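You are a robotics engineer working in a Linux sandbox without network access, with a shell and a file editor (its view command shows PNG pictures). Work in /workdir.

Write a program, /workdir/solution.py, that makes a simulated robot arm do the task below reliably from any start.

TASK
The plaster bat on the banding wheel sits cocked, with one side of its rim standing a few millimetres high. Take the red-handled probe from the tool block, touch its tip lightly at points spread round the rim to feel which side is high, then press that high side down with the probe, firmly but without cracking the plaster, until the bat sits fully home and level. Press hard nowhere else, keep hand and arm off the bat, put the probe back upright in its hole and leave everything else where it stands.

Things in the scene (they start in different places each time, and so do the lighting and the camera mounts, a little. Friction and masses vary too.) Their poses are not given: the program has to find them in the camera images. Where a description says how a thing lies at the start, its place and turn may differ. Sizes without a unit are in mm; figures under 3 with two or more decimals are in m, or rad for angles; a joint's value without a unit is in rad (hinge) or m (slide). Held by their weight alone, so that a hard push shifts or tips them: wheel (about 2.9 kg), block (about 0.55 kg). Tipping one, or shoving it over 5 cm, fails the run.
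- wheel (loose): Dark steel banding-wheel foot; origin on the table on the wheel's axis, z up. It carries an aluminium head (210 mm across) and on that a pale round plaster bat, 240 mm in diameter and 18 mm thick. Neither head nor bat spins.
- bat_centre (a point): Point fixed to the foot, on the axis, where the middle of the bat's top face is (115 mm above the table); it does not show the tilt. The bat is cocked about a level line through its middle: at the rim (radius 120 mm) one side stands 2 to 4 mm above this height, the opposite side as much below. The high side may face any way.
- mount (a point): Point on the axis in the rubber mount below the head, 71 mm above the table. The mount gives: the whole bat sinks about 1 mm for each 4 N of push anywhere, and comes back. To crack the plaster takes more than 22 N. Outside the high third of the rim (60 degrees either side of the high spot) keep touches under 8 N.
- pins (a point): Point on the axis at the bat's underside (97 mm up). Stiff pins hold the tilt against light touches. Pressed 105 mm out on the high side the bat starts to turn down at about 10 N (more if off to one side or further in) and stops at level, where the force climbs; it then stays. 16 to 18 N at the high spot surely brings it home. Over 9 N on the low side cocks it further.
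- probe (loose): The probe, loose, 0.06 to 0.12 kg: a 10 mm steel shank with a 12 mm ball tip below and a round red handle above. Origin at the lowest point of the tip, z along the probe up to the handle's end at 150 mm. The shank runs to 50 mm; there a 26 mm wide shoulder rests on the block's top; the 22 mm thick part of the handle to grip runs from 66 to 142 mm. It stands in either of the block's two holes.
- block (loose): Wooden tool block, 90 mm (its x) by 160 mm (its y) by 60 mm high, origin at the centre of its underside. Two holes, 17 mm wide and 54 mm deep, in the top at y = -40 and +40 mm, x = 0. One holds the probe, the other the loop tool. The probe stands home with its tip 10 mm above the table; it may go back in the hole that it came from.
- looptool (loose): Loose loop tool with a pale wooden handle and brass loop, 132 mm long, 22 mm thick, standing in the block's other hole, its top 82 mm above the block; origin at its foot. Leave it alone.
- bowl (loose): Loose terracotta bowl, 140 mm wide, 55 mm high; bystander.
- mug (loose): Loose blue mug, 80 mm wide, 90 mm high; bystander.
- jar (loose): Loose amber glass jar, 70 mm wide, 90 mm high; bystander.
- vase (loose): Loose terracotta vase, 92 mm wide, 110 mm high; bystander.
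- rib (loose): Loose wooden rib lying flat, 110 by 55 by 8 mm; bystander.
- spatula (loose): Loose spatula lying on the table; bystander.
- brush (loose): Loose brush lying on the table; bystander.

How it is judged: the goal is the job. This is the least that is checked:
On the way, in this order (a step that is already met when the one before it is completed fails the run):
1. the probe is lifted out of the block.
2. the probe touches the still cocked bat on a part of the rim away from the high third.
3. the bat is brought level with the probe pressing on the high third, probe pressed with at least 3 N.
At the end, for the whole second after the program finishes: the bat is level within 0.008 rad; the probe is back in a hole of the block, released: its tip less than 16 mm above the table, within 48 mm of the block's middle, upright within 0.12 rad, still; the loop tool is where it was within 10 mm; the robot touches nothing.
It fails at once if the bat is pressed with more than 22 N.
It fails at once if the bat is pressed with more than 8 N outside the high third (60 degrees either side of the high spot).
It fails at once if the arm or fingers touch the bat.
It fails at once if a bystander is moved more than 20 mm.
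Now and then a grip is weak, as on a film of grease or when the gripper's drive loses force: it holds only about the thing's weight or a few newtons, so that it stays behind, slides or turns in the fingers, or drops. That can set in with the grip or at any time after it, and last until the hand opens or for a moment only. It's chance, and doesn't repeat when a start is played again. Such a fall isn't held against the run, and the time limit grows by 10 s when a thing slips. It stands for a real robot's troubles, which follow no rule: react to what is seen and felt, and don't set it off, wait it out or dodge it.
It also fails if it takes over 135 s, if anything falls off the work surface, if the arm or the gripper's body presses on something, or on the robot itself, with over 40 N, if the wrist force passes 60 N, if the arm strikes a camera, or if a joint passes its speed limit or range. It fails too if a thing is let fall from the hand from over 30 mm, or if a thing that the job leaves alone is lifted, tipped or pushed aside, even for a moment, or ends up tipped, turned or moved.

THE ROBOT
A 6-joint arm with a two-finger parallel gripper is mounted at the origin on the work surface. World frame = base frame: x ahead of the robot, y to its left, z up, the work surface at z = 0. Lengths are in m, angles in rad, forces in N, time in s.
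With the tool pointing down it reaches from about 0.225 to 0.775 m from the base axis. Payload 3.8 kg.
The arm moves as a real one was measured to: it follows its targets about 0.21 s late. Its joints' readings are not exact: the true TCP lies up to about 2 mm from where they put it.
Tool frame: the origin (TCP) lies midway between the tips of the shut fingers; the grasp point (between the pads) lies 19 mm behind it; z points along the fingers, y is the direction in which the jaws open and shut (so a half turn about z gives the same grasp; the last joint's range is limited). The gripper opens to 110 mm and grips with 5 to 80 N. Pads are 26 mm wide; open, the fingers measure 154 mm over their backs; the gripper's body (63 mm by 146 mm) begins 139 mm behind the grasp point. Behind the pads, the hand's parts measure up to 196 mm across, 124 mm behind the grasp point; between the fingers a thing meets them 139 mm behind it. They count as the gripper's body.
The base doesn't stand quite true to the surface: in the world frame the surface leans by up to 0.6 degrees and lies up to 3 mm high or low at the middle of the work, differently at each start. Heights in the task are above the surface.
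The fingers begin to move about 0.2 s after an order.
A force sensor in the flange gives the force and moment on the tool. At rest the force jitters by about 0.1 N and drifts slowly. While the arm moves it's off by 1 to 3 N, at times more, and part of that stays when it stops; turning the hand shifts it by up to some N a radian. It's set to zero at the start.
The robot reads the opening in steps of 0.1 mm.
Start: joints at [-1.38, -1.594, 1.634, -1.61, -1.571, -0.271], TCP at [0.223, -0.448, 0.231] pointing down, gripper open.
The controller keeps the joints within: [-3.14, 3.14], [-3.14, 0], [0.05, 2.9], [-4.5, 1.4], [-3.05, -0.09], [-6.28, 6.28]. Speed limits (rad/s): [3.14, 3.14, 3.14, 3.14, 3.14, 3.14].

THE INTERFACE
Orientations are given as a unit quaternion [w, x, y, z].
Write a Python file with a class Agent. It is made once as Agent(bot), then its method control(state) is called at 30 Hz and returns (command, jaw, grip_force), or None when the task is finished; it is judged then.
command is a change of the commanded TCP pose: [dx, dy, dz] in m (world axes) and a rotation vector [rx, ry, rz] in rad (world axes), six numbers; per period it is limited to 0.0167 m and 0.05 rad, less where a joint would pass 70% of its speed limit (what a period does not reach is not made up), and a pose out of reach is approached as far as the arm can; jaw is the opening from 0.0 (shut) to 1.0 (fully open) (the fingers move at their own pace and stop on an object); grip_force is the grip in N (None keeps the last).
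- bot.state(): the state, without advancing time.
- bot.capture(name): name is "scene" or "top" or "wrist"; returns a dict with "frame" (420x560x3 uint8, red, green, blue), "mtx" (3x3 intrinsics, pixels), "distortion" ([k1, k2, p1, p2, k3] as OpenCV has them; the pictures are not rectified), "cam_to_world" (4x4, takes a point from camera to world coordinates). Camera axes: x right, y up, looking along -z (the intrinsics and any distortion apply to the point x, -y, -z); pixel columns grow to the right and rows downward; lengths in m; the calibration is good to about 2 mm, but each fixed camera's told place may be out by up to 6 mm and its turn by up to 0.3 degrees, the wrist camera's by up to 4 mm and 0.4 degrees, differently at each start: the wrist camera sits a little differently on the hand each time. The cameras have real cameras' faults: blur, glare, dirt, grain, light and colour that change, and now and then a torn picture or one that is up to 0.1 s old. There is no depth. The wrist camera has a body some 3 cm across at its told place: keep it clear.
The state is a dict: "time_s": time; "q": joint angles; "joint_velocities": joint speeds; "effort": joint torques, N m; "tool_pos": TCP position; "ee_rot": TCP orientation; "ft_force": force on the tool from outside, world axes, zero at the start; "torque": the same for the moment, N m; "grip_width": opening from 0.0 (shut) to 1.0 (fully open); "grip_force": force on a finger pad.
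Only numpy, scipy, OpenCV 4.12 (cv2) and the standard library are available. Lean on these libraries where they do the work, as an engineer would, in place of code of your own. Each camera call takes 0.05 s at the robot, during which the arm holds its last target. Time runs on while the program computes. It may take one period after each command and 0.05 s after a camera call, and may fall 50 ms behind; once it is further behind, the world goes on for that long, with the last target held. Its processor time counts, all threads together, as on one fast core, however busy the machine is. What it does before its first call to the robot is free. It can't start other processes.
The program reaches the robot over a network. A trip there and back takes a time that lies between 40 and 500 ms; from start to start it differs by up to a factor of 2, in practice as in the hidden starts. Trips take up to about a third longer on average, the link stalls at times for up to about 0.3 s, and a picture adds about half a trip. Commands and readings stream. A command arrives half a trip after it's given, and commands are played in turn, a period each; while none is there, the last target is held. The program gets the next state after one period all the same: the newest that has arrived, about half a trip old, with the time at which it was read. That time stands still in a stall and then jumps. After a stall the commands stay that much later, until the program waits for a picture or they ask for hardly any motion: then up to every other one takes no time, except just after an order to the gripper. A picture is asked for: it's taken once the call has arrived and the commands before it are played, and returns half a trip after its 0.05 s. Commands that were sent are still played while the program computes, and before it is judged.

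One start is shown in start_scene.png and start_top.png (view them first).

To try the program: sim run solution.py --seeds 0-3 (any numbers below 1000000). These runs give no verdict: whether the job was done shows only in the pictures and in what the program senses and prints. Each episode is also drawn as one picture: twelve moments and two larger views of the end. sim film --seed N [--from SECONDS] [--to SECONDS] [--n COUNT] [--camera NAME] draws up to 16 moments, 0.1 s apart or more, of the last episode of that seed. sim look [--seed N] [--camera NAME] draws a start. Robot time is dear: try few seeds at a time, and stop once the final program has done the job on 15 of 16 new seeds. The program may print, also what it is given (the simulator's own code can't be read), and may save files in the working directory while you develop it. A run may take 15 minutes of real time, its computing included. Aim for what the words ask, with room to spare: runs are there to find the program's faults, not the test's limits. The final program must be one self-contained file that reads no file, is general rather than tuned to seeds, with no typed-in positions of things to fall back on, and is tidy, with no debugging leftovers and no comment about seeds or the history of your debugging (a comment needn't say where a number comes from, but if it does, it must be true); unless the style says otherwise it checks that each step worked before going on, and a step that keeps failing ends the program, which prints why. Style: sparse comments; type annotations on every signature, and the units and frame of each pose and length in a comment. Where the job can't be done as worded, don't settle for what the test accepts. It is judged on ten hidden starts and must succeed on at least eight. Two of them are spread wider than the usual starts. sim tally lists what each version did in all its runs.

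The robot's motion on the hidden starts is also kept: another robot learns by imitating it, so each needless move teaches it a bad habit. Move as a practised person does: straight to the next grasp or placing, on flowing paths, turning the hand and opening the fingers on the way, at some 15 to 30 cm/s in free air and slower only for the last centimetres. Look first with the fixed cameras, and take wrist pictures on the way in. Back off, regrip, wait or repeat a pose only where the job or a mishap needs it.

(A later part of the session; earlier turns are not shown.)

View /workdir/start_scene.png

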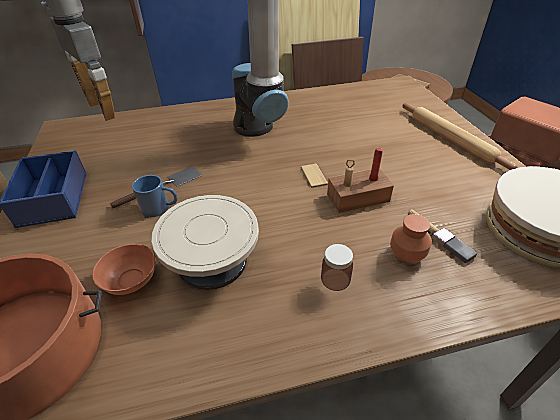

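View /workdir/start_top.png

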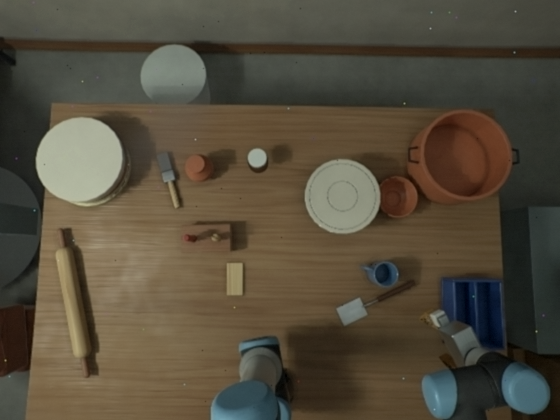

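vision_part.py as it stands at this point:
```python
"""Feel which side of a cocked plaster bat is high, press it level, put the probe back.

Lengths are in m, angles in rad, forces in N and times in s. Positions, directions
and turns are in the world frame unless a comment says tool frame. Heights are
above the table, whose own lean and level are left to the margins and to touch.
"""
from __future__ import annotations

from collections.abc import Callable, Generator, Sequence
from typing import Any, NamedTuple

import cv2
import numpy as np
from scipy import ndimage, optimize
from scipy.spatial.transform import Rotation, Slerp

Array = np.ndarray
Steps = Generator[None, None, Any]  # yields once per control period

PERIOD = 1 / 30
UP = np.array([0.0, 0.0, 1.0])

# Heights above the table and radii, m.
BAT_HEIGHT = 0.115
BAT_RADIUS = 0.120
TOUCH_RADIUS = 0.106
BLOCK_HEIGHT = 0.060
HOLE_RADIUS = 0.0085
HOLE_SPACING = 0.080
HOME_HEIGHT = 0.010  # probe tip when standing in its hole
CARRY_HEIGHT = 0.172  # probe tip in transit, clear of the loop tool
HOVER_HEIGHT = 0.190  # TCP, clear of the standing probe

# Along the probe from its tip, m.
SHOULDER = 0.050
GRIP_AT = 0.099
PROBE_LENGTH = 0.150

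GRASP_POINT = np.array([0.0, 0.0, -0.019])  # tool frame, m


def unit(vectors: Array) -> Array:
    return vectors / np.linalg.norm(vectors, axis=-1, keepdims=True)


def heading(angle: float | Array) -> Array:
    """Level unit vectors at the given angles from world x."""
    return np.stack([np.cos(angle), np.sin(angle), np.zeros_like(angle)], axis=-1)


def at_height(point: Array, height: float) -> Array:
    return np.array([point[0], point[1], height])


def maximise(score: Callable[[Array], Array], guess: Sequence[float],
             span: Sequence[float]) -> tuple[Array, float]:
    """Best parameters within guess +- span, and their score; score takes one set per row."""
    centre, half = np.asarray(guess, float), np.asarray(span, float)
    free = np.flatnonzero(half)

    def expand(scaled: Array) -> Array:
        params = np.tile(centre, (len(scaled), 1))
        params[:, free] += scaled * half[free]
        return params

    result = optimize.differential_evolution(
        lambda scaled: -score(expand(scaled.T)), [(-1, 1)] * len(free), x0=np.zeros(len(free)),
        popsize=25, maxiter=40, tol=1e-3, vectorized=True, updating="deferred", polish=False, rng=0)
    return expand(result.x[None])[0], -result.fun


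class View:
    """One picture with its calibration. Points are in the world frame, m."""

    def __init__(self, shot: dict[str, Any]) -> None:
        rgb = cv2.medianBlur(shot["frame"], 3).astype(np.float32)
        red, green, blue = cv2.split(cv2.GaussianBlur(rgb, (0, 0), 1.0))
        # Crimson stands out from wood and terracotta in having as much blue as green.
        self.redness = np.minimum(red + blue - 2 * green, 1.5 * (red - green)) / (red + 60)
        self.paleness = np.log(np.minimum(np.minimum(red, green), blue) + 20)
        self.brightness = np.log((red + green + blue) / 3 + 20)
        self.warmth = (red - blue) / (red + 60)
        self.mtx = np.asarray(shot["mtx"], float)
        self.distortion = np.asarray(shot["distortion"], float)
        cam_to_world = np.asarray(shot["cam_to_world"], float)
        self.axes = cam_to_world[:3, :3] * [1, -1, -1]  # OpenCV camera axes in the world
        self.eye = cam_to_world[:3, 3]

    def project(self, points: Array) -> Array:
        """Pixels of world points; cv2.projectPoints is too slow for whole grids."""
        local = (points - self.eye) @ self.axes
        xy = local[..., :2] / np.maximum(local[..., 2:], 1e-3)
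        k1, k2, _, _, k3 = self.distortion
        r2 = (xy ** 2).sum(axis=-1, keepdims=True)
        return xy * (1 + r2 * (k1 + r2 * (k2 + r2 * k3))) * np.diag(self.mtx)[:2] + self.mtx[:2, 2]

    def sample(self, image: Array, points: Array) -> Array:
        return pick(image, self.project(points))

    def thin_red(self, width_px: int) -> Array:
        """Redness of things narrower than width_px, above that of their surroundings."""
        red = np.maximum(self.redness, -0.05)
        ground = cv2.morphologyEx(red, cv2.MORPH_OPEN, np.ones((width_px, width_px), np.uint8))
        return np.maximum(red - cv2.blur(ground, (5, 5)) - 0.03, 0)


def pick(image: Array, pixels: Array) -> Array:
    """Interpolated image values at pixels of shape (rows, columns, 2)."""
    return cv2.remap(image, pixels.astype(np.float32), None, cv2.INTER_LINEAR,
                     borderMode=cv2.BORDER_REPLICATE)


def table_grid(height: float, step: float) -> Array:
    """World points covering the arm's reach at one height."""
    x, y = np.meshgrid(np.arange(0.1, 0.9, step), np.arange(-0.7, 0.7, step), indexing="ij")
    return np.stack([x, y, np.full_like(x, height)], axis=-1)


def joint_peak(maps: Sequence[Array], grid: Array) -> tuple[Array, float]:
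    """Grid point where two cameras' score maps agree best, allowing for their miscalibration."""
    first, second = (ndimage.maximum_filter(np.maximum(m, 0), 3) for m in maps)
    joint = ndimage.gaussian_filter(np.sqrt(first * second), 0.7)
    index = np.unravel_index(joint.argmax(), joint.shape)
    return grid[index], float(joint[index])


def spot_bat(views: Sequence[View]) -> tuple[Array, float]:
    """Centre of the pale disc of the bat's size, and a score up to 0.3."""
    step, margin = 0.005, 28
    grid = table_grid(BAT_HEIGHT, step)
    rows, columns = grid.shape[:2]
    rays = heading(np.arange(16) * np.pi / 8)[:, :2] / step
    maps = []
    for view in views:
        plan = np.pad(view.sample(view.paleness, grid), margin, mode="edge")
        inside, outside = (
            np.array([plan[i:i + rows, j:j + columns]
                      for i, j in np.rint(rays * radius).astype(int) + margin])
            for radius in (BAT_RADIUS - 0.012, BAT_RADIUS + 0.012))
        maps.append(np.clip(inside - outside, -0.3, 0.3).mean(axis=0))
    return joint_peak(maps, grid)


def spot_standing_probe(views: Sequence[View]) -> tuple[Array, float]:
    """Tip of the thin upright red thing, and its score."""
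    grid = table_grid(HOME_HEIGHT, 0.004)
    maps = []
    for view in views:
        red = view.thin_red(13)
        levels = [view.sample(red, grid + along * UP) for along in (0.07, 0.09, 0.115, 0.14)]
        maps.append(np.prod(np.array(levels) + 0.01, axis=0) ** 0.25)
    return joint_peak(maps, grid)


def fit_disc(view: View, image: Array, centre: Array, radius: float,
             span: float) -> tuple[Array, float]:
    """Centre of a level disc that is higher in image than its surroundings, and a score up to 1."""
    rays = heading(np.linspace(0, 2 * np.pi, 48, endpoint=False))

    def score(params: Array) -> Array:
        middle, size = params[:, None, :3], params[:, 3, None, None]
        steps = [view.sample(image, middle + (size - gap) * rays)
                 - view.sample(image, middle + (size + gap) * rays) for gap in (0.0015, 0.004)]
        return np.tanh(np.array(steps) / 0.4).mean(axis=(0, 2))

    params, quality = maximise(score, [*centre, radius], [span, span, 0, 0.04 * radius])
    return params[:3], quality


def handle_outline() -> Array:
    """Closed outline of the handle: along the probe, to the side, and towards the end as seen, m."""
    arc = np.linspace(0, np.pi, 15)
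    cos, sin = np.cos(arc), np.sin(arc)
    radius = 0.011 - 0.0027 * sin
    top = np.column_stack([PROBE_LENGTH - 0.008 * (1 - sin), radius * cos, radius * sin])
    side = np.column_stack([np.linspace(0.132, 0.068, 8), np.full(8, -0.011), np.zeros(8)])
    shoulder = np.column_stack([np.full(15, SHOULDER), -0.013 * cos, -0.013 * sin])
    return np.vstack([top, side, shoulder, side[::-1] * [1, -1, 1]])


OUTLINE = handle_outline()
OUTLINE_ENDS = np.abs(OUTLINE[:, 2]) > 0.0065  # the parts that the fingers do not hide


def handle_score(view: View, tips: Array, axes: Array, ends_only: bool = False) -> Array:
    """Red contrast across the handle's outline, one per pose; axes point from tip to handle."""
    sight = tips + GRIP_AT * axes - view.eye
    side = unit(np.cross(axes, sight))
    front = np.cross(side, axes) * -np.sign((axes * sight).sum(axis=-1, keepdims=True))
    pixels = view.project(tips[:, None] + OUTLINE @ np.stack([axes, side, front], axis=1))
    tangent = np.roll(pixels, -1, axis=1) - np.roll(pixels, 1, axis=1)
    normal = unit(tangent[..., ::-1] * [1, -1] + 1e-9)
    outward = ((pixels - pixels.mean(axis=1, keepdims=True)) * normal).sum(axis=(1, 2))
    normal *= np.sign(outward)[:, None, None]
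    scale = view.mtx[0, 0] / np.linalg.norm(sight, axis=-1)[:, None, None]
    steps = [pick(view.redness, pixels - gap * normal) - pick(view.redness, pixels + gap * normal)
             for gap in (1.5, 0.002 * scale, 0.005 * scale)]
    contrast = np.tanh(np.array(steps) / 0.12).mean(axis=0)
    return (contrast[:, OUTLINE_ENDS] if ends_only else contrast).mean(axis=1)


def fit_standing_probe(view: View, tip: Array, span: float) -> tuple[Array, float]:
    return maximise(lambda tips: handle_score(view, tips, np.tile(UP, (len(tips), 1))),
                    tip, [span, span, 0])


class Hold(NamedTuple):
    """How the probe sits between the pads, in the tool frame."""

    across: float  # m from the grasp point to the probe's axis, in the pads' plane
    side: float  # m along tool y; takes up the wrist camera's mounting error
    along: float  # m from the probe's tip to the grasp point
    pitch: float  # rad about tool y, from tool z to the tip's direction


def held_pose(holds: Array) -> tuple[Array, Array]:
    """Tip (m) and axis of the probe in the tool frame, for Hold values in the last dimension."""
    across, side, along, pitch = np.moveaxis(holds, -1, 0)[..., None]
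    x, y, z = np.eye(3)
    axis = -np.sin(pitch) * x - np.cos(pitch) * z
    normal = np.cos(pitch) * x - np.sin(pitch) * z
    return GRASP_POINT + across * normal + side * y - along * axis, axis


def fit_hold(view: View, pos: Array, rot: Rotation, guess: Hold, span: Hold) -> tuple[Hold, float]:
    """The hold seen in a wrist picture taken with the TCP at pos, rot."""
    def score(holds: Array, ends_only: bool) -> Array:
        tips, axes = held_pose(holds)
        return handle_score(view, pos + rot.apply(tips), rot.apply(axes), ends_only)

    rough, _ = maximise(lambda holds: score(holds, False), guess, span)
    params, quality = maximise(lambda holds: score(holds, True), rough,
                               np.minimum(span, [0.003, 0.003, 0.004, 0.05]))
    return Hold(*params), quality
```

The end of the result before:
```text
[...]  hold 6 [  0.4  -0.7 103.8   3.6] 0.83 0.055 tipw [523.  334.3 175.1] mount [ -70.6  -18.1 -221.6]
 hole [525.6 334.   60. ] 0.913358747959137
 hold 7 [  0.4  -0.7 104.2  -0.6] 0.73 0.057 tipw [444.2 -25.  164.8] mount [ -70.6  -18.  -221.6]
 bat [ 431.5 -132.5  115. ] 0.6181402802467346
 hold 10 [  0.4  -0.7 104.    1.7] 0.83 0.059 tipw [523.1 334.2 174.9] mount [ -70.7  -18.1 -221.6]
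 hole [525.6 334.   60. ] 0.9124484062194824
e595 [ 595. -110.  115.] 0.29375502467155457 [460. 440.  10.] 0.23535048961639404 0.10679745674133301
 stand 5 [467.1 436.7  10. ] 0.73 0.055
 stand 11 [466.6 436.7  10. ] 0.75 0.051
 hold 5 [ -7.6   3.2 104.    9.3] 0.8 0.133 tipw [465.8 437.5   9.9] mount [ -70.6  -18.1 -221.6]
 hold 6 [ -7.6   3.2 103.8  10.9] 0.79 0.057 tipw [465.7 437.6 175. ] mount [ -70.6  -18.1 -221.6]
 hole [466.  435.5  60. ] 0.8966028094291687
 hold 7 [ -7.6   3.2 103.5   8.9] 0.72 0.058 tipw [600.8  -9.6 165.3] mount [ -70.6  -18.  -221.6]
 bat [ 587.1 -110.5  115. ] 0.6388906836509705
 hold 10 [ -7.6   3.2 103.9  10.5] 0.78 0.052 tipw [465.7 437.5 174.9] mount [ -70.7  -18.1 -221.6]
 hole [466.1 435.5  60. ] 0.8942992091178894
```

```bash
cd /workdir; cp vision_part.py solution.py; python3 - <<'E'
s=open('solution.py').read()
s=s.replace("import Rotation, Slerp","import Rotation")
s=s.replace('''GRASP_POINT = np.array([0.0, 0.0, -0.019])  # tool frame, m
''','''# The hand, m.
GRASP_POINT = np.array([0.0, 0.0, -0.019])  # tool frame
PAD_HALF_WIDTH = 0.013
FULL_OPENING = 0.110
CLEAR_OPENING = 0.048  # passes the handle and stays off the loop tool
HELD_OPENING = (0.012, 0.026)  # range of readings with the handle between the pads
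REACH = 0.805  # from the base axis, with the tip on the bat

# Forces, N.
FIRM_GRIP = 60.0
LIGHT_GRIP = 12.0  # lets the probe slide rather than jam if it misses its hole
TOUCH_FORCE = 2.8
PRESS_FORCE = 16.3
STIFFNESS = 2500.0  # N/m, of mount, pads and arm together, as felt at the TCP

# Speeds, m/s and rad/s.
TRAVEL = 0.27
NEAR = 0.15
TURN = 0.9

# A fallen probe is taken with the hand leaning, and stood up by leaning the other way.
PICK_LEAN = np.radians(35)
PICK_AT = 0.115  # m along the probe
LYING_HEIGHT = 0.012  # m from the surface to the axis of the lying probe


class Slipped(Exception):
    """The probe has moved in the fingers."""


class Lost(Exception):
    """The probe is neither in the fingers nor where it was expected."""


class Failed(Exception):
    """A step keeps failing."""
''')
s=s.replace('''    def thin_red(''','''    def on_level(self, pixel: Array, height: float) -> Array:
        """World point at the given height that a pixel shows."""
        xy = cv2.undistortPoints(pixel.reshape(1, 1, 2), self.mtx, self.distortion).ravel()
        ray = self.axes @ np.append(xy, 1.0)
        return self.eye + ray * (height - self.eye[2]) / ray[2]

    def thin_red(''')
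s=s.replace('''class Hold(NamedTuple):''','''class Lying(NamedTuple):
    """A probe lying on the table or the bat."""

    middle: Array  # world, m: the middle of the handle
    yaw: float  # rad from world x to the direction from tip to handle
    quality: float


def fit_lying_probe(view: View, middle: Array) -> Lying:
    def score(params: Array) -> Array:
        axes = heading(params[:, 3])
        tips = params[:, :3] - GRIP_AT * axes
        # The handle looks alike from both ends; the grey shank tells them apart.
        shank = tips[:, None] + np.linspace(0.006, 0.042, 7)[:, None] * axes[:, None]
        flank = 0.011 * np.cross(UP, axes)[:, None]
        evidence = 0.0
        for image in (view.warmth, view.brightness):
            left, centre, right = (view.sample(image, shank + k * flank) for k in (-1, 0, 1))
            evidence += np.tanh(np.minimum(abs(left - centre), abs(right - centre)) / 0.15).mean(axis=1)
        return handle_score(view, tips, axes) + 0.1 * evidence

    rough, _ = maximise(score, [*middle, np.pi / 2], [0.03, 0.03, 0, np.pi / 2])
    params, quality = max((maximise(score, rough + [0, 0, 0, flip], [0.008, 0.008, 0, 0.2])
                           for flip in (0, np.pi)), key=lambda fit: fit[1])
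    return Lying(params[:3], params[3], quality)


def spot_lying_probe(view: View, bat: Array, width_px: int) -> Lying:
    """Best fit among the reddest thin things in the picture."""
    red = cv2.GaussianBlur(view.thin_red(width_px), (0, 0), width_px / 4)
    fits = [Lying(bat, 0.0, 0.0)]
    for _ in range(3):
        pixel = cv2.minMaxLoc(red)[3]
        cv2.circle(red, pixel, 2 * width_px, 0, -1)
        middle = view.on_level(np.array(pixel, float), BAT_HEIGHT + LYING_HEIGHT)
        if np.linalg.norm((middle - bat)[:2]) > BAT_RADIUS:
            middle = view.on_level(np.array(pixel, float), LYING_HEIGHT)
        if 0.2 < np.linalg.norm(middle[:2]) < REACH:
            fits.append(fit_lying_probe(view, middle))
    return max(fits, key=lambda fit: fit.quality)


class Hold(NamedTuple):''')
s+='''

def hand_rotation(yaw: float, lean: float) -> Rotation:
    """Fingers down with tool x at yaw from world x, then leaning about tool y."""
    return Rotation.from_euler("ZXY", [yaw, np.pi, lean])


class Arm:
    """Motion and gripper. A pose is the TCP's x, y, z (world, m), then yaw and lean (rad)."""

    def __init__(self, bot: Any) -> None:
        self.bot = bot
        self.state = bot.state()
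        tool_x = self.rot.apply([1.0, 0.0, 0.0])
        self.start_yaw = float(np.arctan2(tool_x[1], tool_x[0]))
        self.pose = np.array([*self.pos, self.start_yaw, 0.0])  # as commanded
        self.step = np.zeros(5)
        self.opening = FULL_OPENING
        self.grip = FIRM_GRIP
        self.holding = False

    @property
    def pos(self) -> Array:
        return np.asarray(self.state["tool_pos"])

    @property
    def rot(self) -> Rotation:
        return Rotation.from_quat(self.state["ee_rot"], scalar_first=True)

    @property
    def lift(self) -> float:
        """Upward force on the tool, N, offset included."""
        return float(self.state["ft_force"][2])

    @property
    def width(self) -> float:
        return self.state["grip_width"] * FULL_OPENING

    def command(self) -> tuple[Array, float, float]:
        turn = hand_rotation(*self.pose[3:]) * hand_rotation(*(self.pose - self.step)[3:]).inv()
        return np.r_[self.step[:3], turn.as_rotvec()], self.opening / FULL_OPENING, self.grip

    def tick(self, pose: Array) -> Steps:
        self.step, self.pose = pose - self.pose, pose
        yield
        if self.holding and self.width < HELD_OPENING[0]:
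            raise Lost("the probe left the fingers")

    def raised(self, height: float) -> Array:
        """The commanded pose, moved up by height."""
        return self.pose + [0, 0, height, 0, 0]

    def dwell(self, seconds: float) -> Steps:
        for _ in range(round(seconds / PERIOD)):
            yield from self.tick(self.pose)

    def brake(self) -> Steps:
        step = self.step
        for share in np.linspace(1, 0, 9)[1:]:
            yield from self.tick(self.pose + share * step)

    def glide(self, *legs: tuple[Array, float], opening: float | None = None) -> Steps:
        """Pass through (pose, speed) legs with rounded corners, setting the fingers on the way."""
        poses = np.array([self.pose, *(pose for pose, _ in legs)])
        moves = np.diff(poses, axis=0)
        seconds = np.maximum(np.linalg.norm(moves[:, :3], axis=1) / [speed for _, speed in legs],
                             np.linalg.norm(moves[:, 3:], axis=1) / TURN)
        knots = np.r_[0, np.cumsum(seconds + 1e-3)] / PERIOD
        half = 8
        ticks = np.arange(-half + 2, knots[-1] + half)
        path = np.column_stack([np.interp(ticks, knots, column) for column in poses.T])
        window = np.hanning(2 * half + 1)
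        path = ndimage.convolve1d(path, window / window.sum(), axis=0, mode="nearest")
        openings = np.linspace(self.opening, self.opening if opening is None else opening, len(path))
        for pose, self.opening in zip(path, openings):
            yield from self.tick(pose)

    def sink(self, speed: float, floor: float) -> Steps:
        """One period straight down, but not below the TCP height floor."""
        yield from self.tick(self.raised(-np.clip(self.pose[2] - floor, 0, speed * PERIOD)))

    def capture(self, camera: str) -> View:
        view = View(self.bot.capture(camera))
        self.state = self.bot.state()
        return view

    def look(self) -> Steps:
        """A wrist picture, once the lagging arm has come to rest."""
        yield from self.dwell(0.27)
        view = self.capture("wrist")
        if np.linalg.norm(self.pos - self.pose[:3]) > 0.008:
            raise Failed("the arm cannot reach the pose it was sent to")
        return view

    def close(self) -> Steps:
        """Shut the fingers, slowly where they meet the handle."""
        self.grip = FIRM_GRIP
        for self.opening in np.r_[np.linspace(min(self.opening, 0.034), 0.019, 9), 0.0]:
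            yield from self.tick(self.pose)
        yield from self.dwell(0.1)

    def release(self) -> Steps:
        self.holding, self.opening = False, CLEAR_OPENING
        for _ in range(round(2 / PERIOD)):
            yield from self.tick(self.pose)
            if self.width > HELD_OPENING[1]:
                return
        raise Failed("the fingers do not open")


class Agent:
    def __init__(self, bot: Any) -> None:
        self.arm = Arm(bot)
        self.bat = np.zeros(3)  # middle of the bat's top face
        self.hole = np.zeros(3)  # the probe's tip when it stands home
        self.hold = Hold(0.0, 0.0, GRIP_AT, 0.0)
        self.unloaded = 0.0  # force reading with the tip in the air
        self.high_side: float | None = None  # angle from world x, once felt
        self.rise = 0.0  # of the high side over the middle, at the touch radius
        self.level = False
        self.job = self.run()

    def control(self, state: dict[str, Any]) -> tuple[Array, float, float] | None:
        self.arm.state = state
        try:
            next(self.job)
        except StopIteration:
            return None
        return self.arm.command()

    def run(self) -> Steps:
        try:
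            yield from self.work()
            print("Done: the bat is level and the probe is back in its hole.")
        except Failed as reason:
            print(f"Stopped: {reason}.")

    def work(self) -> Steps:
        self.survey()
        lost = False
        for _ in range(6):
            try:
                lying = (yield from self.search()) if lost else None
                lost = False
                if lying is not None:
                    yield from self.pick_up(lying)
                    yield from self.stow()
                if not self.level:
                    yield from self.take()
                    try:
                        yield from self.true_bat()
                    except Slipped as reason:
                        print(f"Going back for a fresh grip: {reason}.")
                    yield from self.stow()
                if self.level:
                    yield from self.withdraw()
                    return
            except Lost as reason:
                print(f"Looking for the probe: {reason}.")
                lost, self.arm.holding = True, False
                yield from self.arm.brake()
        raise Failed("the probe keeps slipping")

    def survey(self) -> None:
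        for _ in range(3):
            views = [self.arm.capture(name) for name in ("top", "scene")]
            self.bat, bat_score = spot_bat(views)
            self.hole, probe_score = spot_standing_probe(views)
            if bat_score > 0.2 and probe_score > 0.075:
                return
        if bat_score < 0.16 or probe_score < 0.04:
            raise Failed("the fixed cameras do not show both the bat and the probe")

    def tip_pose(self, tip: Array, yaw: float | None = None) -> Array:
        """Hand pose that holds the probe upright with its tip at a world point."""
        yaw = self.arm.start_yaw if yaw is None else yaw
        lean = -self.hold.pitch if abs(self.hold.pitch) > 0.03 else 0.0
        offset = hand_rotation(yaw, lean).apply(held_pose(np.array(self.hold))[0])
        return np.array([*(tip - offset), yaw, lean])

    def tip_height(self, tcp_height: float) -> float:
        """Height of the upright probe's tip with the TCP at tcp_height."""
        return tcp_height - self.tip_pose(np.zeros(3))[2]

    def near_start_yaw(self, yaw: float) -> float:
        """The same heading within half a turn of the start, so the last joint never winds up."""
        return self.arm.start_yaw + (yaw - self.arm.start_yaw + np.pi) % (2 * np.pi) - np.pi

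    def hover_over_hole(self) -> Steps:
        arm = self.arm
        hover = np.array([*at_height(self.hole, HOVER_HEIGHT), arm.start_yaw, 0.0])
        yield from arm.glide((arm.raised(max(HOVER_HEIGHT - arm.pose[2], 0)), NEAR), (hover, TRAVEL),
                             opening=CLEAR_OPENING)

    def see_standing(self, span: float) -> Steps:
        """Update the hole's place from the probe standing in it."""
        for _ in range(2):
            view = yield from self.arm.look()
            tip, quality = fit_standing_probe(view, self.hole, span)
            if quality > 0.45:
                self.hole = tip
                return
        raise Lost("it does not stand in the block")

    def take(self) -> Steps:
        """Grip the standing probe from above."""
        arm = self.arm
        around_handle = np.linalg.norm(arm.pose[:3] - self.hole) < 0.12 and abs(arm.pose[4]) < 0.2
        if not around_handle:
            yield from self.hover_over_hole()
        yield from self.see_standing(0.03)
        self.hold = Hold(0.0, 0.0, GRIP_AT, 0.0)
        yield from arm.glide((self.tip_pose(self.hole + 0.085 * UP * (not around_handle)), NEAR),
                             (self.tip_pose(self.hole), 0.12))
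        yield from self.grasp(Hold(0.008, 0.006, 0.0, 0.06))

    def grasp(self, span: Hold) -> Steps:
        """Close on the handle and see how it sits in the fingers."""
        arm = self.arm
        yield from arm.close()
        for _ in range(3):
            view = yield from arm.look()
            hold, quality = fit_hold(view, arm.pos, arm.rot, self.hold, span)
            gripped = HELD_OPENING[0] < arm.width < HELD_OPENING[1]
            if gripped and quality > 0.4:
                break
        if not gripped:
            yield from arm.release()
            raise Lost("the fingers did not close on the handle")
        if quality > 0.4:
            self.hold = hold
        arm.holding = True

    def see_hold(self) -> Steps:
        """Update the hold; returns the picture and how far the tip has moved in the hand (m)."""
        arm, old = self.arm, self.hold
        for _ in range(3):
            view = yield from arm.look()
            hold, quality = fit_hold(view, arm.pos, arm.rot, old, Hold(0, 0, 0.006, 0.08))
            moved, score = fit_hold(view, arm.pos, arm.rot, old._replace(along=0.115),
                                    Hold(0, 0, 0.045, 0.9))
            if score > quality + 0.05:
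                hold, quality = moved, score
            if quality > 0.4:
                self.hold = hold
                return view, float(np.hypot(hold.along - old.along, 0.04 * (hold.pitch - old.pitch)))
        return view, 0.0

    def rim_point(self, angle: float, height: float) -> Array:
        point = self.bat + TOUCH_RADIUS * heading(angle)
        return at_height(point * min(1, REACH / np.linalg.norm(point[:2])), height)

    def true_bat(self) -> Steps:
        """Carry the probe to the bat, find the high side and press it home."""
        arm = self.arm
        towards_block = float(np.arctan2(*(self.hole - self.bat)[1::-1]))
        first = towards_block if self.high_side is None else self.high_side
        yield from arm.glide((self.tip_pose(at_height(self.hole, BLOCK_HEIGHT + 0.01)), NEAR),
                             (self.tip_pose(at_height(self.hole, CARRY_HEIGHT)), TRAVEL),
                             (self.tip_pose(self.rim_point(towards_block, CARRY_HEIGHT)), TRAVEL))
        view, shift = yield from self.see_hold()
        centre, quality = fit_disc(view, view.paleness, self.bat, BAT_RADIUS, 0.025)
        if quality > 0.25:
            self.bat = centre
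        if shift > 0.003:
            raise Slipped("the probe moved while it was carried")
        self.unloaded = arm.lift
        # The table may lean between block and wheel, and the rim stands up to 4 mm high.
        highest = BAT_HEIGHT + 0.0105 * np.linalg.norm(self.rim_point(first, 0) - self.hole) + 0.003
        yield from arm.glide((self.tip_pose(self.rim_point(first, highest + 0.015)), NEAR),
                             (self.tip_pose(self.rim_point(first, highest + 0.001)), 0.06))
        if self.high_side is None:
            yield from self.feel_rim(first, highest)
        yield from self.press()

    def hop(self, angle: float, tcp_height: float) -> Steps:
        """Lift the tip off the bat and take it to another point of the rim."""
        target = self.tip_pose(self.rim_point(angle, self.tip_height(tcp_height)))
        yield from self.arm.glide((self.arm.raised(0.007), 0.035), (target, NEAR))

    def feel_rim(self, first: float, highest: float) -> Steps:
        """Touch four points a quarter turn apart, and end hovering over the high spot."""
        arm = self.arm
        angles = first + np.arange(4) * np.pi / 2
        ceiling = self.tip_pose(highest * UP)[2]
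        chord_rise = 0.0062  # most that neighbouring points differ in height
        heights = [(yield from self.touch(0.024))]  # of the TCP
        for angle in angles[1:]:
            # Each approach starts just above the highest that the earlier touches allow.
            if len(heights) == 3:
                top = heights[0] + heights[2] - heights[1] + 0.0015
            else:
                used = heights[-1] - heights[0]
                top = heights[-1] + np.sqrt(max(chord_rise ** 2 - used ** 2, 0.002 ** 2))
            yield from self.hop(angle, min(top, ceiling) + 0.001)
            heights.append((yield from self.touch(0.017)))
        rays = heading(angles)[:, :2]
        slope = heights @ rays / 2
        middle, rise = np.mean(heights), np.linalg.norm(slope)
        twist = heights @ np.array([1, -1, 1, -1])
        print(f"Rim felt: {1e3 * rise:.1f} mm high towards {np.degrees(np.arctan2(*slope[::-1])):.0f} "
              f"degrees, {1e3 * twist:.1f} mm out of plane.")
        if abs(twist) > 0.0016:
            raise Slipped("the four touches do not lie in a plane")
        high_side = float(np.arctan2(slope[1], slope[0]))
        yield from self.hop(high_side, middle + rise + 0.003)
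        _, shift = yield from self.see_hold()
        if shift > 0.002:
            raise Slipped("the probe moved during the touches")
        self.high_side, self.rise = high_side, rise

    def touch(self, depth: float) -> Steps:
        """Lower the tip until it bears lightly; returns the TCP height at first contact.

        Readings come late, so the target never leads the last known free height by
        more than the mount can take as a light touch.
        """
        arm = self.arm
        start = arm.pose[2]
        heights, forces = np.empty(0), np.empty(0)
        deadline = arm.state["time_s"] + 20
        while arm.state["time_s"] < deadline and arm.pose[2] > start - depth:
            if not len(heights) and np.linalg.norm(arm.pos - arm.pose[:3]) > 0.0015:
                yield from arm.sink(0.003, start - 0.001)
                continue
            height = arm.pos[2]
            heights, forces = np.append(heights, height), np.append(forces, arm.lift)
            # The sensor wanders, so its zero is taken from the stretch just passed.
            passed = forces[(heights > height + 0.0013) & (heights < height + 0.003)]
            zero = min(np.median(passed if len(passed) > 3 else forces[:10]), self.unloaded + 2)
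            load = forces[-2:].mean() - zero
            if load > TOUCH_FORCE and len(forces) > 7:
                self.unloaded = zero
                bearing = (forces - zero > 1) & (heights < height + 0.001)
                return float(np.mean(heights[bearing] + (forces[bearing] - zero) / STIFFNESS))
            yield from arm.sink(0.004, height - 0.0018 * np.clip(1.4 - load / 1.8, 0.3, 1))
        raise Slipped("the tip met no firm resistance")

    def press(self) -> Steps:
        """Press the spot below the tip until the bat has yielded and the force climbs again."""
        arm = self.arm
        contact = yield from self.touch(0.024)
        deadline = arm.state["time_s"] + 15
        while arm.state["time_s"] < deadline:
            load = arm.lift - self.unloaded
            give = contact - arm.pos[2] - load / STIFFNESS
            if give > (0.0015 if load < 6 else 0.008):
                raise Slipped("the probe slid in the fingers under load")
            if load > PRESS_FORCE:
                print(f"Pressed home with {load:.1f} N; the rim gave {1e3 * give:.1f} mm.")
                self.level = True
                return
            speed = np.clip(0.00028 * (PRESS_FORCE + 1.5 - load), 0.0005, 0.003)
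            yield from arm.sink(speed, arm.pos[2] - 0.002 - max(load, 0) / 12000)
        raise Failed("the press does not reach its force")

    def stow(self) -> Steps:
        """Stand the probe in its hole and let go."""
        arm = self.arm
        leaning = abs(self.hold.pitch) > 0.6
        outward = np.arctan2(self.hole[1], self.hole[0]) + np.pi * (self.hold.pitch > 0)
        yaw = self.near_start_yaw(outward) if leaning else arm.start_yaw
        above = self.tip_pose(at_height(self.hole, CARRY_HEIGHT), yaw)
        clear = max(above[2] - 0.025 - arm.pose[2], 0)
        yield from arm.glide((arm.raised(min(clear, 0.012)), 0.04), (arm.raised(clear), NEAR), (above, TRAVEL))
        for aside in 0.006 * np.array([[0, 0], [1, 0], [-1, 0], [0, 1], [0, -1]]):
            view, _ = yield from self.see_hold()
            if not leaning:
                mouth, quality = fit_disc(view, -view.brightness, at_height(self.hole, BLOCK_HEIGHT),
                                          HOLE_RADIUS, 0.012)
                if quality > 0.4:
                    self.hole = at_height(mouth, HOME_HEIGHT)
            target = self.hole + aside[0] * heading(yaw) + aside[1] * heading(yaw + np.pi / 2)
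            if (yield from self.insert(target, yaw)):
                yield from arm.release()
                return
            print("The tip missed the hole.")
            arm.grip = FIRM_GRIP
            yield from arm.glide((self.tip_pose(at_height(target, BLOCK_HEIGHT + 0.06), yaw), NEAR))
        raise Failed("the probe does not go into its hole")

    def insert(self, home: Array, yaw: float) -> Steps:
        """Lower the tip to home; returns False if it lands on the block instead."""
        arm = self.arm
        doubt = 0.006 * abs(np.sin(self.hold.pitch))  # in the tip's height
        seat = self.tip_pose(home + (0.001 + doubt) * UP, yaw)
        mouth = self.tip_pose(at_height(home, BLOCK_HEIGHT), yaw)[2]
        zero = arm.lift
        yield from arm.glide((self.tip_pose(at_height(home, BLOCK_HEIGHT + 0.04), yaw), NEAR),
                             (self.tip_pose(at_height(home, BLOCK_HEIGHT + 0.004 + doubt), yaw), 0.08))
        arm.grip = LIGHT_GRIP
        speed = 0.02
        for _ in range(round(8 / PERIOD)):
            if arm.pos[2] < mouth - 0.004 - doubt:
                speed = min(speed + 0.004, 0.06, 0.008 + 4 * (arm.pose[2] - seat[2]))
                floor = seat[2]
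            elif arm.pos[2] < mouth + 0.004 + doubt and arm.lift - zero > 6:
                return False
            else:
                floor = min(arm.pos[2], mouth + 0.004 + doubt) - 0.011
            if arm.pose[2] < seat[2] + 1e-6:
                return True
            yield from arm.sink(speed, floor)
        return False

    def withdraw(self) -> Steps:
        """Lift the open hand clear and check that the probe stands in the block."""
        arm = self.arm
        yield from arm.glide((arm.raised(max(HOVER_HEIGHT - arm.pose[2], 0)), NEAR))
        if np.linalg.norm((arm.pose[:3] - self.hole)[:2]) > 0.05 or abs(arm.pose[4]) > 0.3:
            yield from self.hover_over_hole()
        yield from self.see_standing(0.01)

    def search(self) -> Steps:
        """Find the lost probe; returns how it lies, or None if it stands in its hole."""
        arm = self.arm
        yield from arm.glide((arm.raised(max(HOVER_HEIGHT + 0.04 - arm.pose[2], 0)), NEAR))
        arm.opening = FULL_OPENING
        for attempt in range(3):
            yield from arm.dwell(0.5)
            for camera, width_px in (("wrist", 41), ("scene", 15), ("top", 13)):
                view = arm.capture(camera)
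                if camera != "top" and fit_standing_probe(view, self.hole, 0.012)[1] > 0.5:
                    return None
                lying = spot_lying_probe(view, self.bat, width_px)
                if lying.quality > 0.5:
                    return lying
            # The arm or the wheel may hide it: look again from elsewhere.
            lookout = (self.hole, self.bat, self.hole)[attempt]
            yield from arm.glide((np.array([*at_height(lookout, 0.26), arm.start_yaw, 0.0]), TRAVEL))
        raise Failed("the probe is nowhere to be seen")

    def pick_pose(self, lying: Lying, clearance: float) -> Array:
        """Leaning hand pose round the lying handle, the fingers' lowest corner clearance off the surface."""
        yaw = self.near_start_yaw(lying.yaw)
        behind = hand_rotation(yaw, -PICK_LEAN).apply(GRASP_POINT)
        tcp = lying.middle + (PICK_AT - GRIP_AT) * heading(yaw) - behind
        corner = PAD_HALF_WIDTH * np.sin(PICK_LEAN)
        return np.array([*at_height(tcp, lying.middle[2] - LYING_HEIGHT + clearance + corner), yaw, -PICK_LEAN])

    def pick_up(self, lying: Lying) -> Steps:
        """Grip the fallen probe by its handle."""
        arm = self.arm
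        for _ in range(4):
            above = self.pick_pose(lying, max(0.17 - lying.middle[2], 0.09))
            yield from arm.glide((above, TRAVEL))
            view = yield from arm.look()
            seen = fit_lying_probe(view, lying.middle)
            if seen.quality < 0.45:
                raise Lost("it has rolled on")
            still = np.linalg.norm(seen.middle - lying.middle) < 0.015 and np.cos(seen.yaw - lying.yaw) > 0.95
            lying = seen
            if still:
                break
        on_bat = lying.middle[2] > BAT_HEIGHT
        pose = self.pick_pose(lying, 0.008)
        if not on_bat:
            fingers = [pose[:3] + reach * heading(pose[3]) + side * heading(pose[3] + np.pi / 2)
                       for reach in (0.0, 0.07) for side in (-0.05, 0.05)]
            if min(np.linalg.norm((point - self.bat)[:2]) for point in fingers) < BAT_RADIUS + 0.005:
                raise Failed("the probe lies too near the wheel to be taken without touching the bat")
        zero = arm.lift
        yield from arm.glide((pose + [0, 0, 0.09, 0, 0], NEAR), opening=CLEAR_OPENING)
        yield from arm.glide((pose + [0, 0, 0.02, 0, 0], NEAR), (pose, 0.05))
        yield from arm.dwell(0.6)
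        if not on_bat:
            for _ in range(round(8 / PERIOD)):
                if arm.lift - zero > 4 or arm.pos[2] < pose[2] - 0.014:
                    break
                yield from arm.sink(0.004, arm.pos[2] - 0.0015)
            yield from arm.glide((arm.raised(arm.pos[2] - arm.pose[2] + 0.002), 0.03))
        across = (0.008 if on_bat else 0.002) + PAD_HALF_WIDTH * np.sin(PICK_LEAN) \\
            - GRASP_POINT[2] * np.cos(PICK_LEAN) - LYING_HEIGHT
        self.hold = Hold(across, 0.0, PICK_AT, PICK_LEAN - np.pi / 2)
        yield from self.grasp(Hold(0.004, 0.006, 0.008, 0.06))
'''
open('solution.py','w').write(s)
E
cat > devtail.py <<'E'

# ---- development logging ----
import pickle, os, sys, time as _time, builtins
_Agent = Agent
_LOG=[]; _SHOTS=[]; _NOW=[0.0]
def print(*a): builtins.print(f'[{_NOW[0]:.1f}]',*a)
np.set_printoptions(precision=1,suppress=True)
def _wrap(name,fmt):
    f=globals()[name]
    def g(*a,**k):
        r=f(*a,**k); print('  ',name,fmt(r)); return r
    globals()[name]=g
_pq=lambda r:f'{np.array(r[0])*1e3} q={r[1]:.2f}'
for _n in ('spot_bat','spot_standing_probe','fit_disc','fit_standing_probe','fit_hold'): _wrap(_n,_pq)
_wrap('fit_lying_probe',lambda r:f'{r[0]*1e3} yaw {np.degrees(r[1]):.0f} q={r[2]:.2f}')
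def _stack(g):
    n=[]
    while g is not None and hasattr(g,'gi_code'): n.append(g.gi_code.co_name); g=g.gi_yieldfrom
    return n
class _Bot:
    def __init__(s,b): s.b=b
    def state(s): return s.b.state()
    def capture(s,n):
        c=s.b.capture(n); st=s.b.state(); _NOW[0]=st['time_s']; _SHOTS.append((n,c,st)); return c
class Agent(_Agent):
    def __init__(s,bot): super().__init__(_Bot(bot)); s.fault=None
    def touch(s,d):
        z=yield from super().touch(d); print(f'   touch tip z {1e3*s.tip_height(z):.2f} zero {s.unloaded:.2f} at {s.arm.pos[:2]*1e3}'); return z
    def control(s,st):
        _NOW[0]=st['time_s']
        try: r=super().control(st)
        except Exception:
            import traceback; builtins.print(traceback.format_exc()); r=None
        if r is None:
            name=f'data/r{TAG}_{_SHOTS[0][1]["cam_to_world"][0,3]*1e5:.0f}.pkl'
            pickle.dump((_LOG,_SHOTS),open(name,'wb')); print(name); return None
        stack=_stack(s.job)
        r=inject(s,st,stack,r)
        _LOG.append(('/'.join(stack[2:-1]),s.arm.pose.copy(),st,r[1],r[2]))
        return r
def inject(s,st,stack,r): return r
E
cat > mk.sh <<'E'
#!/bin/bash
# mk.sh TAG [injection file]
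cat solution.py devtail.py $2 > dev_$1.py; echo "TAG='$1'" >> dev_$1.py
E
chmod +x mk.sh; ./mk.sh A; time sim run dev_A.py --seeds 0-3
```

```text
seed 0: ran (109.5 s, 1.13 s of it while the program computed)
  peaks (forces smoothed over 0.04 s; joint_speed as a share of its limit): {'wrist_N': 4.19, 'joint_speed': 0.25}
  printed:
    [1.1]    spot_bat [ 635. -170.  115.] q=0.30
    [1.1]    spot_standing_probe [476. 272.  10.] q=0.13
    [5.4]    fit_standing_probe [469.  267.7  10. ] q=0.83
    [8.1]    fit_hold [ 1.   0.2 99.  -2.6] q=0.74
    [11.7]    fit_hold [ 1.   0.2 95.  13.1] q=0.71
    [11.7]    fit_hold [ 1.   0.2 95.  10.9] q=0.71
    [11.7]    fit_disc [ 635.8 -169.1  115. ] q=0.60
    [11.7] Going back for a fresh grip: the probe moved while it was carried.
    [14.5]    fit_hold [  1.    0.2 101.3  -2.9] q=0.91
    [14.5]    fit_hold [  1.    0.2 101.4  -3.3] q=0.91
    [14.5]    fit_disc [469.5 269.1  60. ] q=0.90
    [19.7]    fit_standing_probe [469.  269.3  10. ] q=0.82
    [21.5]    fit_hold [-0.1 -0.2 99.  -2.2] q=0.76
    [25.2]    fit_hold [-0.1 -0.2 93.1 22.4] q=0.73
    [25.2]    fit_hold [-0.1 -0.2 92.8 23.3] q=0.73
    [25.2]    fit_disc [ 635.8 -169.   115. ] q=0.60
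    [25.2] Going back for a fresh grip: the probe moved while it was carried.
    [28.0]    fit_hold [ -0.1  -0.2 103.1  -0.2] q=0.84
    [28.0]    fit_hold [ -0.1  -0.2 106.  -16.4] q=0.91
    [28.0]    fit_disc [469.4 269.2  60. ] q=0.90
    [33.4]    fit_standing_probe [468.8 270.8  10. ] q=0.82
    [35.3]    fit_hold [ 0.1  0.3 99.   0.9] q=0.72
    [38.9]    fit_hold [ 0.1  0.3 95.6 14.1] q=0.73
    [38.9]    fit_hold [ 0.1  0.3 95.5 13.7] q=0.73
    [38.9]    fit_disc [ 635.8 -169.1  115. ] q=0.60
    [38.9] Going back for a fresh grip: the probe moved while it was carried.
    [41.7]    fit_hold [  0.1   0.3 101.7  -5.1] q=0.91
    [41.7]    fit_hold [  0.1   0.3 101.7  -5.7] q=0.91
    [41.7]    fit_disc [469.5 269.1  60. ] q=0.90
    [46.8]    fit_standing_probe [468.9 269.4  10. ] q=0.81
    [48.6]    fit_hold [-0.   0.1 99.  -1.1] q=0.77
    [52.2]    fit_hold [-0.   0.1 92.5 24.1] q=0.72
    [52.2]    fit_hold [-0.   0.1 92.6 23.5] q=0.72
    [52.2]    fit_disc [ 635.7 -168.9  115. ] q=0.60
    [52.2] Going back for a fresh grip: the probe moved while it was carried.
    [55.1]    fit_hold [ -0.    0.1 101.6  -3.7] q=0.91
    [55.1]    fit_hold [ -0.    0.1 101.5  -4.8] q=0.91
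    [55.1]    fit_disc [469.5 269.1  60. ] q=0.90
    [60.1]    fit_standing_probe [469.1 269.5  10. ] q=0.81
    [62.0]    fit_hold [-0.   0.1 99.  -0.7] q=0.76
    [65.6]    fit_hold [-0.   0.1 96.3 11.2] q=0.74
    [65.6]    fit_hold [-0.   0.1 96.4 11.1] q=0.74
    [65.6]    fit_disc [ 635.8 -169.2  115. ] q=0.60
    [69.9]    touch tip z 117.33 zero -0.67 at [598.5 -71.1]
    [76.7]    touch tip z 112.12 zero -0.42 at [ 537.1 -207.9]
    [81.0]    touch tip z 113.25 zero -0.51 at [ 673.8 -269.3]
    [84.7]    touch tip z 118.84 zero -0.78 at [ 735.3 -132.5]
    [84.7] Rim felt: 3.9 mm high towards 52 degrees, -0.4 mm out of plane.
    [86.8]    fit_hold [ -0.    0.1 100.1   3.1] q=0.80
    [86.8]    fit_hold [ -0.    0.1 100.1   3.5] q=0.80
    [86.8] Going back for a fresh grip: the probe moved during the touches.
    [90.2]    fit_hold [ -0.    0.1 101.7  -5.8] q=0.91
    [90.2]    fit_hold [ -0.    0.1 101.6  -5.2] q=0.91
    [90.2]    fit_disc [469.5 269.   60. ] q=0.90
    [95.4]    fit_standing_probe [469.1 269.5  10. ] q=0.82
    [97.3]    fit_hold [-0.1 -0.2 99.  -1.7] q=0.75
    [100.8]    fit_hold [-0.1 -0.2 95.3 13.7] q=0.73
    [100.8]    fit_hold [-0.1 -0.2 95.4 14.4] q=0.73
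    [100.8]    fit_disc [ 635.8 -169.1  115. ] q=0.60
    [100.8] Going back for a fresh grip: the probe moved while it was carried.
    [103.7]    fit_hold [ -0.1  -0.2 100.8  -1. ] q=0.91
    [103.7]    fit_hold [ -0.1  -0.2 101.   -2.9] q=0.91
    [103.7]    fit_disc [469.5 269.   60. ] q=0.90
    [107.8] Stopped: the probe keeps slipping.
    [107.8] data/rA_45136.pkl
seed 1: stopped at 145.01 s: out of time (145.01 s, 0.83 s of it while the program computed)
  peaks (forces smoothed over 0.04 s; joint_speed as a share of its limit): {'wrist_N': 5.33, 'joint_speed': 0.27}
  printed:
    [1.1]    spot_bat [ 595. -110.  115.] q=0.29
    [1.1]    spot_standing_probe [460. 440.  10.] q=0.24
    [6.0]    fit_standing_probe [465.2 436.   10. ] q=0.74
    [8.7]    fit_hold [-0.1  3.4 99.   4.6] q=0.74
    [12.7]    fit_hold [-0.1  3.4 96.7 11.7] q=0.72
    [12.7]    fit_hold [-0.1  3.4 96.7 11.9] q=0.72
    [12.7]    fit_disc [ 587.3 -110.7  115. ] q=0.64
    [16.9]    touch tip z 118.64 zero -0.55 at [560.2 -10. ]
    [22.5]    touch tip z 116.52 zero -0.21 at [ 481.6 -137.6]
    [28.9]    touch tip z 113.77 zero -0.60 at [ 609.3 -216.3]
    [32.8]    touch tip z 115.82 zero -0.66 at [687.9 -88.6]
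    [32.8] Rim felt: 2.5 mm high towards 112 degrees, 0.1 mm out of plane.
    [35.5]    fit_hold [-0.1  3.4 99.2 10.7] q=0.76
    [35.5]    fit_hold [-0.1  3.4 99.4 10.1] q=0.76
    [35.5] Going back for a fresh grip: the probe moved during the touches.
    [39.0]    fit_hold [ -0.1   3.4 102.1  -4.9] q=0.74
    [39.0]    fit_hold [ -0.1   3.4 123.   68. ] q=0.67
    [39.0]    fit_disc [467.9 435.9  60. ] q=0.90
    [44.2]    fit_standing_probe [468.  436.6  10. ] q=0.78
    [46.1]    fit_hold [-0.   3.3 99.   4.9] q=0.74
    [50.1]    fit_hold [-0.   3.3 96.3 10.5] q=0.67
    [50.1]    fit_hold [-0.   3.3 96.3 11.3] q=0.67
    [50.1]    fit_disc [ 587.  -110.9  115. ] q=0.62
    [54.2]    touch tip z 118.80 zero 0.06 at [561.9  -9.7]
    [59.8]    touch tip z 116.99 zero -0.80 at [ 480.9 -135.9]
    [66.3]    touch tip z 114.17 zero -0.08 at [ 607.1 -216.9]
    [70.3]    touch tip z 115.87 zero -0.07 at [688.1 -90.7]
    [70.3] Rim felt: 2.4 mm high towards 116 degrees, 0.1 mm out of plane.
    [73.0]    fit_hold [-0.   3.3 99.7  7.7] q=0.74
    [73.0]    fit_hold [-0.   3.3 99.7  8.3] q=0.74
    [73.0] Going back for a fresh grip: the probe moved during the touches.
    [76.7]    fit_hold [ -0.    3.3 103.3  -5.7] q=0.75
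    [76.7]    fit_hold [ -0.    3.3 124.9  67.6] q=0.62
    [76.7]    fit_disc [472.2 437.8  60. ] q=0.90
    [81.8]    fit_standing_probe [472.4 438.5  10. ] q=0.78
    [83.6]    fit_hold [-0.2  3.6 99.   6.5] q=0.75
    [87.7]    fit_hold [-0.2  3.6 96.7  8.6] q=0.68
    [87.7]    fit_hold [-0.2  3.6 96.7  9.5] q=0.68
    [87.7]    fit_disc [ 586.9 -110.8  115. ] q=0.62
    [97.8]    touch tip z 105.75 zero 1.71 at [562.4  -9.3]
    [104.0]    touch tip z 104.41 zero 0.06 at [ 480.2 -134.7]
    [110.4]    touch tip z 101.85 zero -0.34 at [ 605.6 -216.8]
    [114.1]    touch tip z 103.72 zero -0.70 at [687.7 -91.4]
    [114.1] Rim felt: 2.0 mm high towards 112 degrees, -0.5 mm out of plane.
    [116.8]    fit_hold [-0.2  3.6 87.8  2.8] q=0.72
    [116.8]    fit_hold [-0.2  3.6 87.9  2.3] q=0.72
    [116.8] Going back for a fresh grip: the probe moved during the touches.
    [120.4]    fit_hold [ -0.2   3.6  93.8 -17.2] q=0.68
    [120.4]    fit_hold [ -0.2   3.6 112.3  66.9] q=0.61
    [120.4]    fit_disc [476.8 439.7  60. ] q=0.90
    [125.4]    fit_standing_probe [476.4 441.8  10. ] q=0.77
    [127.3]    fit_hold [-0.1  3.2 99.   1.7] q=0.72
    [131.2]    fit_hold [-0.1  3.2 96.2  9.4] q=0.67
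    [131.2]    fit_hold [-0.1  3.2 96.3  7.3] q=0.67
    [131.2]    fit_disc [ 586.8 -110.9  115. ] q=0.62
    [135.4]    touch tip z 119.02 zero -0.77 at [563.5  -9.1]
    [141.0]    touch tip z 116.71 zero 0.17 at [ 480.4 -133.9]
seed 2: ran (51.54 s, 0.18 s of it while the program computed)
  peaks (forces smoothed over 0.04 s; joint_speed as a share of its limit): {'wrist_N': 15.64, 'joint_speed': 0.24}
  printed:
    [1.0]    spot_bat [ 445. -130.  115.] q=0.30
    [1.0]    spot_standing_probe [524. 332.  10.] q=0.25
    [5.5]    fit_standing_probe [515.7 329.7  10. ] q=0.74
    [8.1]    fit_hold [ 0.2 -0.7 99.   8.9] q=0.76
    [11.6]    fit_hold [ 0.2 -0.7 97.2  8.4] q=0.62
    [11.6]    fit_hold [ 0.2 -0.7 97.   9.5] q=0.62
    [11.6]    fit_disc [ 431.6 -131.9  115. ] q=0.65
    [18.0]    touch tip z 110.83 zero -0.77 at [448.9 -27.7]
    [23.3]    touch tip z 111.29 zero -0.42 at [ 328.  -116.4]
    [27.5]    touch tip z 114.79 zero -0.68 at [ 416.6 -237.3]
    [31.3]    touch tip z 114.27 zero -0.62 at [ 537.6 -148.6]
    [31.3] Rim felt: 2.5 mm high towards -62 degrees, 0.1 mm out of plane.
    [33.6]    fit_hold [ 0.2 -0.7 97.7 17.7] q=0.82
    [33.6]    fit_hold [ 0.2 -0.7 97.7 17.7] q=0.82
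    [35.5]    touch tip z 114.81 zero -1.07 at [ 482.8 -225.9]
    [40.0] Pressed home with 16.3 N; the rim gave 2.5 mm.
    [43.8]    fit_hold [  0.2  -0.7 101.2   5.5] q=0.83
    [43.8]    fit_hold [  0.2  -0.7 101.2   5.7] q=0.83
    [43.8]    fit_disc [515.9 329.7  60. ] q=0.91
    [50.0]    fit_standing_probe [516.3 329.   10. ] q=0.73
    [50.0] Done: the bat is level and the probe is back in its hole.
    [50.0] data/rA_44278.pkl
seed 3: ran (46.19 s, 0.25 s of it while the program computed)
  peaks (forces smoothed over 0.04 s; joint_speed as a share of its limit): {'wrist_N': 17.06, 'joint_speed': 0.26}
  printed:
    [0.7]    spot_bat [ 560. -135.  115.] q=0.30
    [0.7]    spot_standing_probe [440. 324.  10.] q=0.24
    [4.9]    fit_standing_probe [436.7 322.   10. ] q=0.74
    [7.3]    fit_hold [-0.5  1.  99.   8.1] q=0.80
    [10.7]    fit_hold [-0.5  1.  97.8 13.8] q=0.75
    [10.7]    fit_hold [-0.5  1.  97.6 13.9] q=0.75
    [10.7]    fit_disc [ 551.5 -136.4  115. ] q=0.65
    [15.1]    touch tip z 114.40 zero -1.20 at [523.5 -35.2]
    [19.1]    touch tip z 116.72 zero -0.84 at [ 448.7 -165.2]
    [23.3]    touch tip z 117.25 zero -0.63 at [ 578.7 -239.9]
    [26.6]    touch tip z 115.06 zero -1.38 at [ 653.4 -110. ]
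    [26.6] Rim felt: 1.6 mm high towards -105 degrees, -0.1 mm out of plane.
    [29.2]    fit_hold [-0.5  1.  97.8 22.3] q=0.89
    [29.2]    fit_hold [-0.5  1.  97.9 22. ] q=0.89
    [30.8]    touch tip z 117.49 zero -0.63 at [ 523.1 -239.8]
    [35.4] Pressed home with 16.5 N; the rim gave 2.2 mm.
    [39.1]    fit_hold [ -0.5   1.  101.1   8.2] q=0.82
    [39.1]    fit_hold [ -0.5   1.  101.    8.3] q=0.82
    [39.1]    fit_disc [437.7 323.   60. ] q=0.92
    [44.8]    fit_standing_probe [437.3 322.3  10. ] q=0.74
    [44.8] Done: the bat is level and the probe is back in its hole.
    [44.8] data/rA_44524.pkl
seed 0 drawn, picture: /workdir/pics/film_15_0.png
seed 1 drawn, picture: /workdir/pics/film_15_1.png
seed 2 drawn, picture: /workdir/pics/film_15_2.png
seed 3 drawn, picture: /workdir/pics/film_15_3.png
4 run

real	9m22.044s
user	0m0.068s
sys	0m0.013s
```

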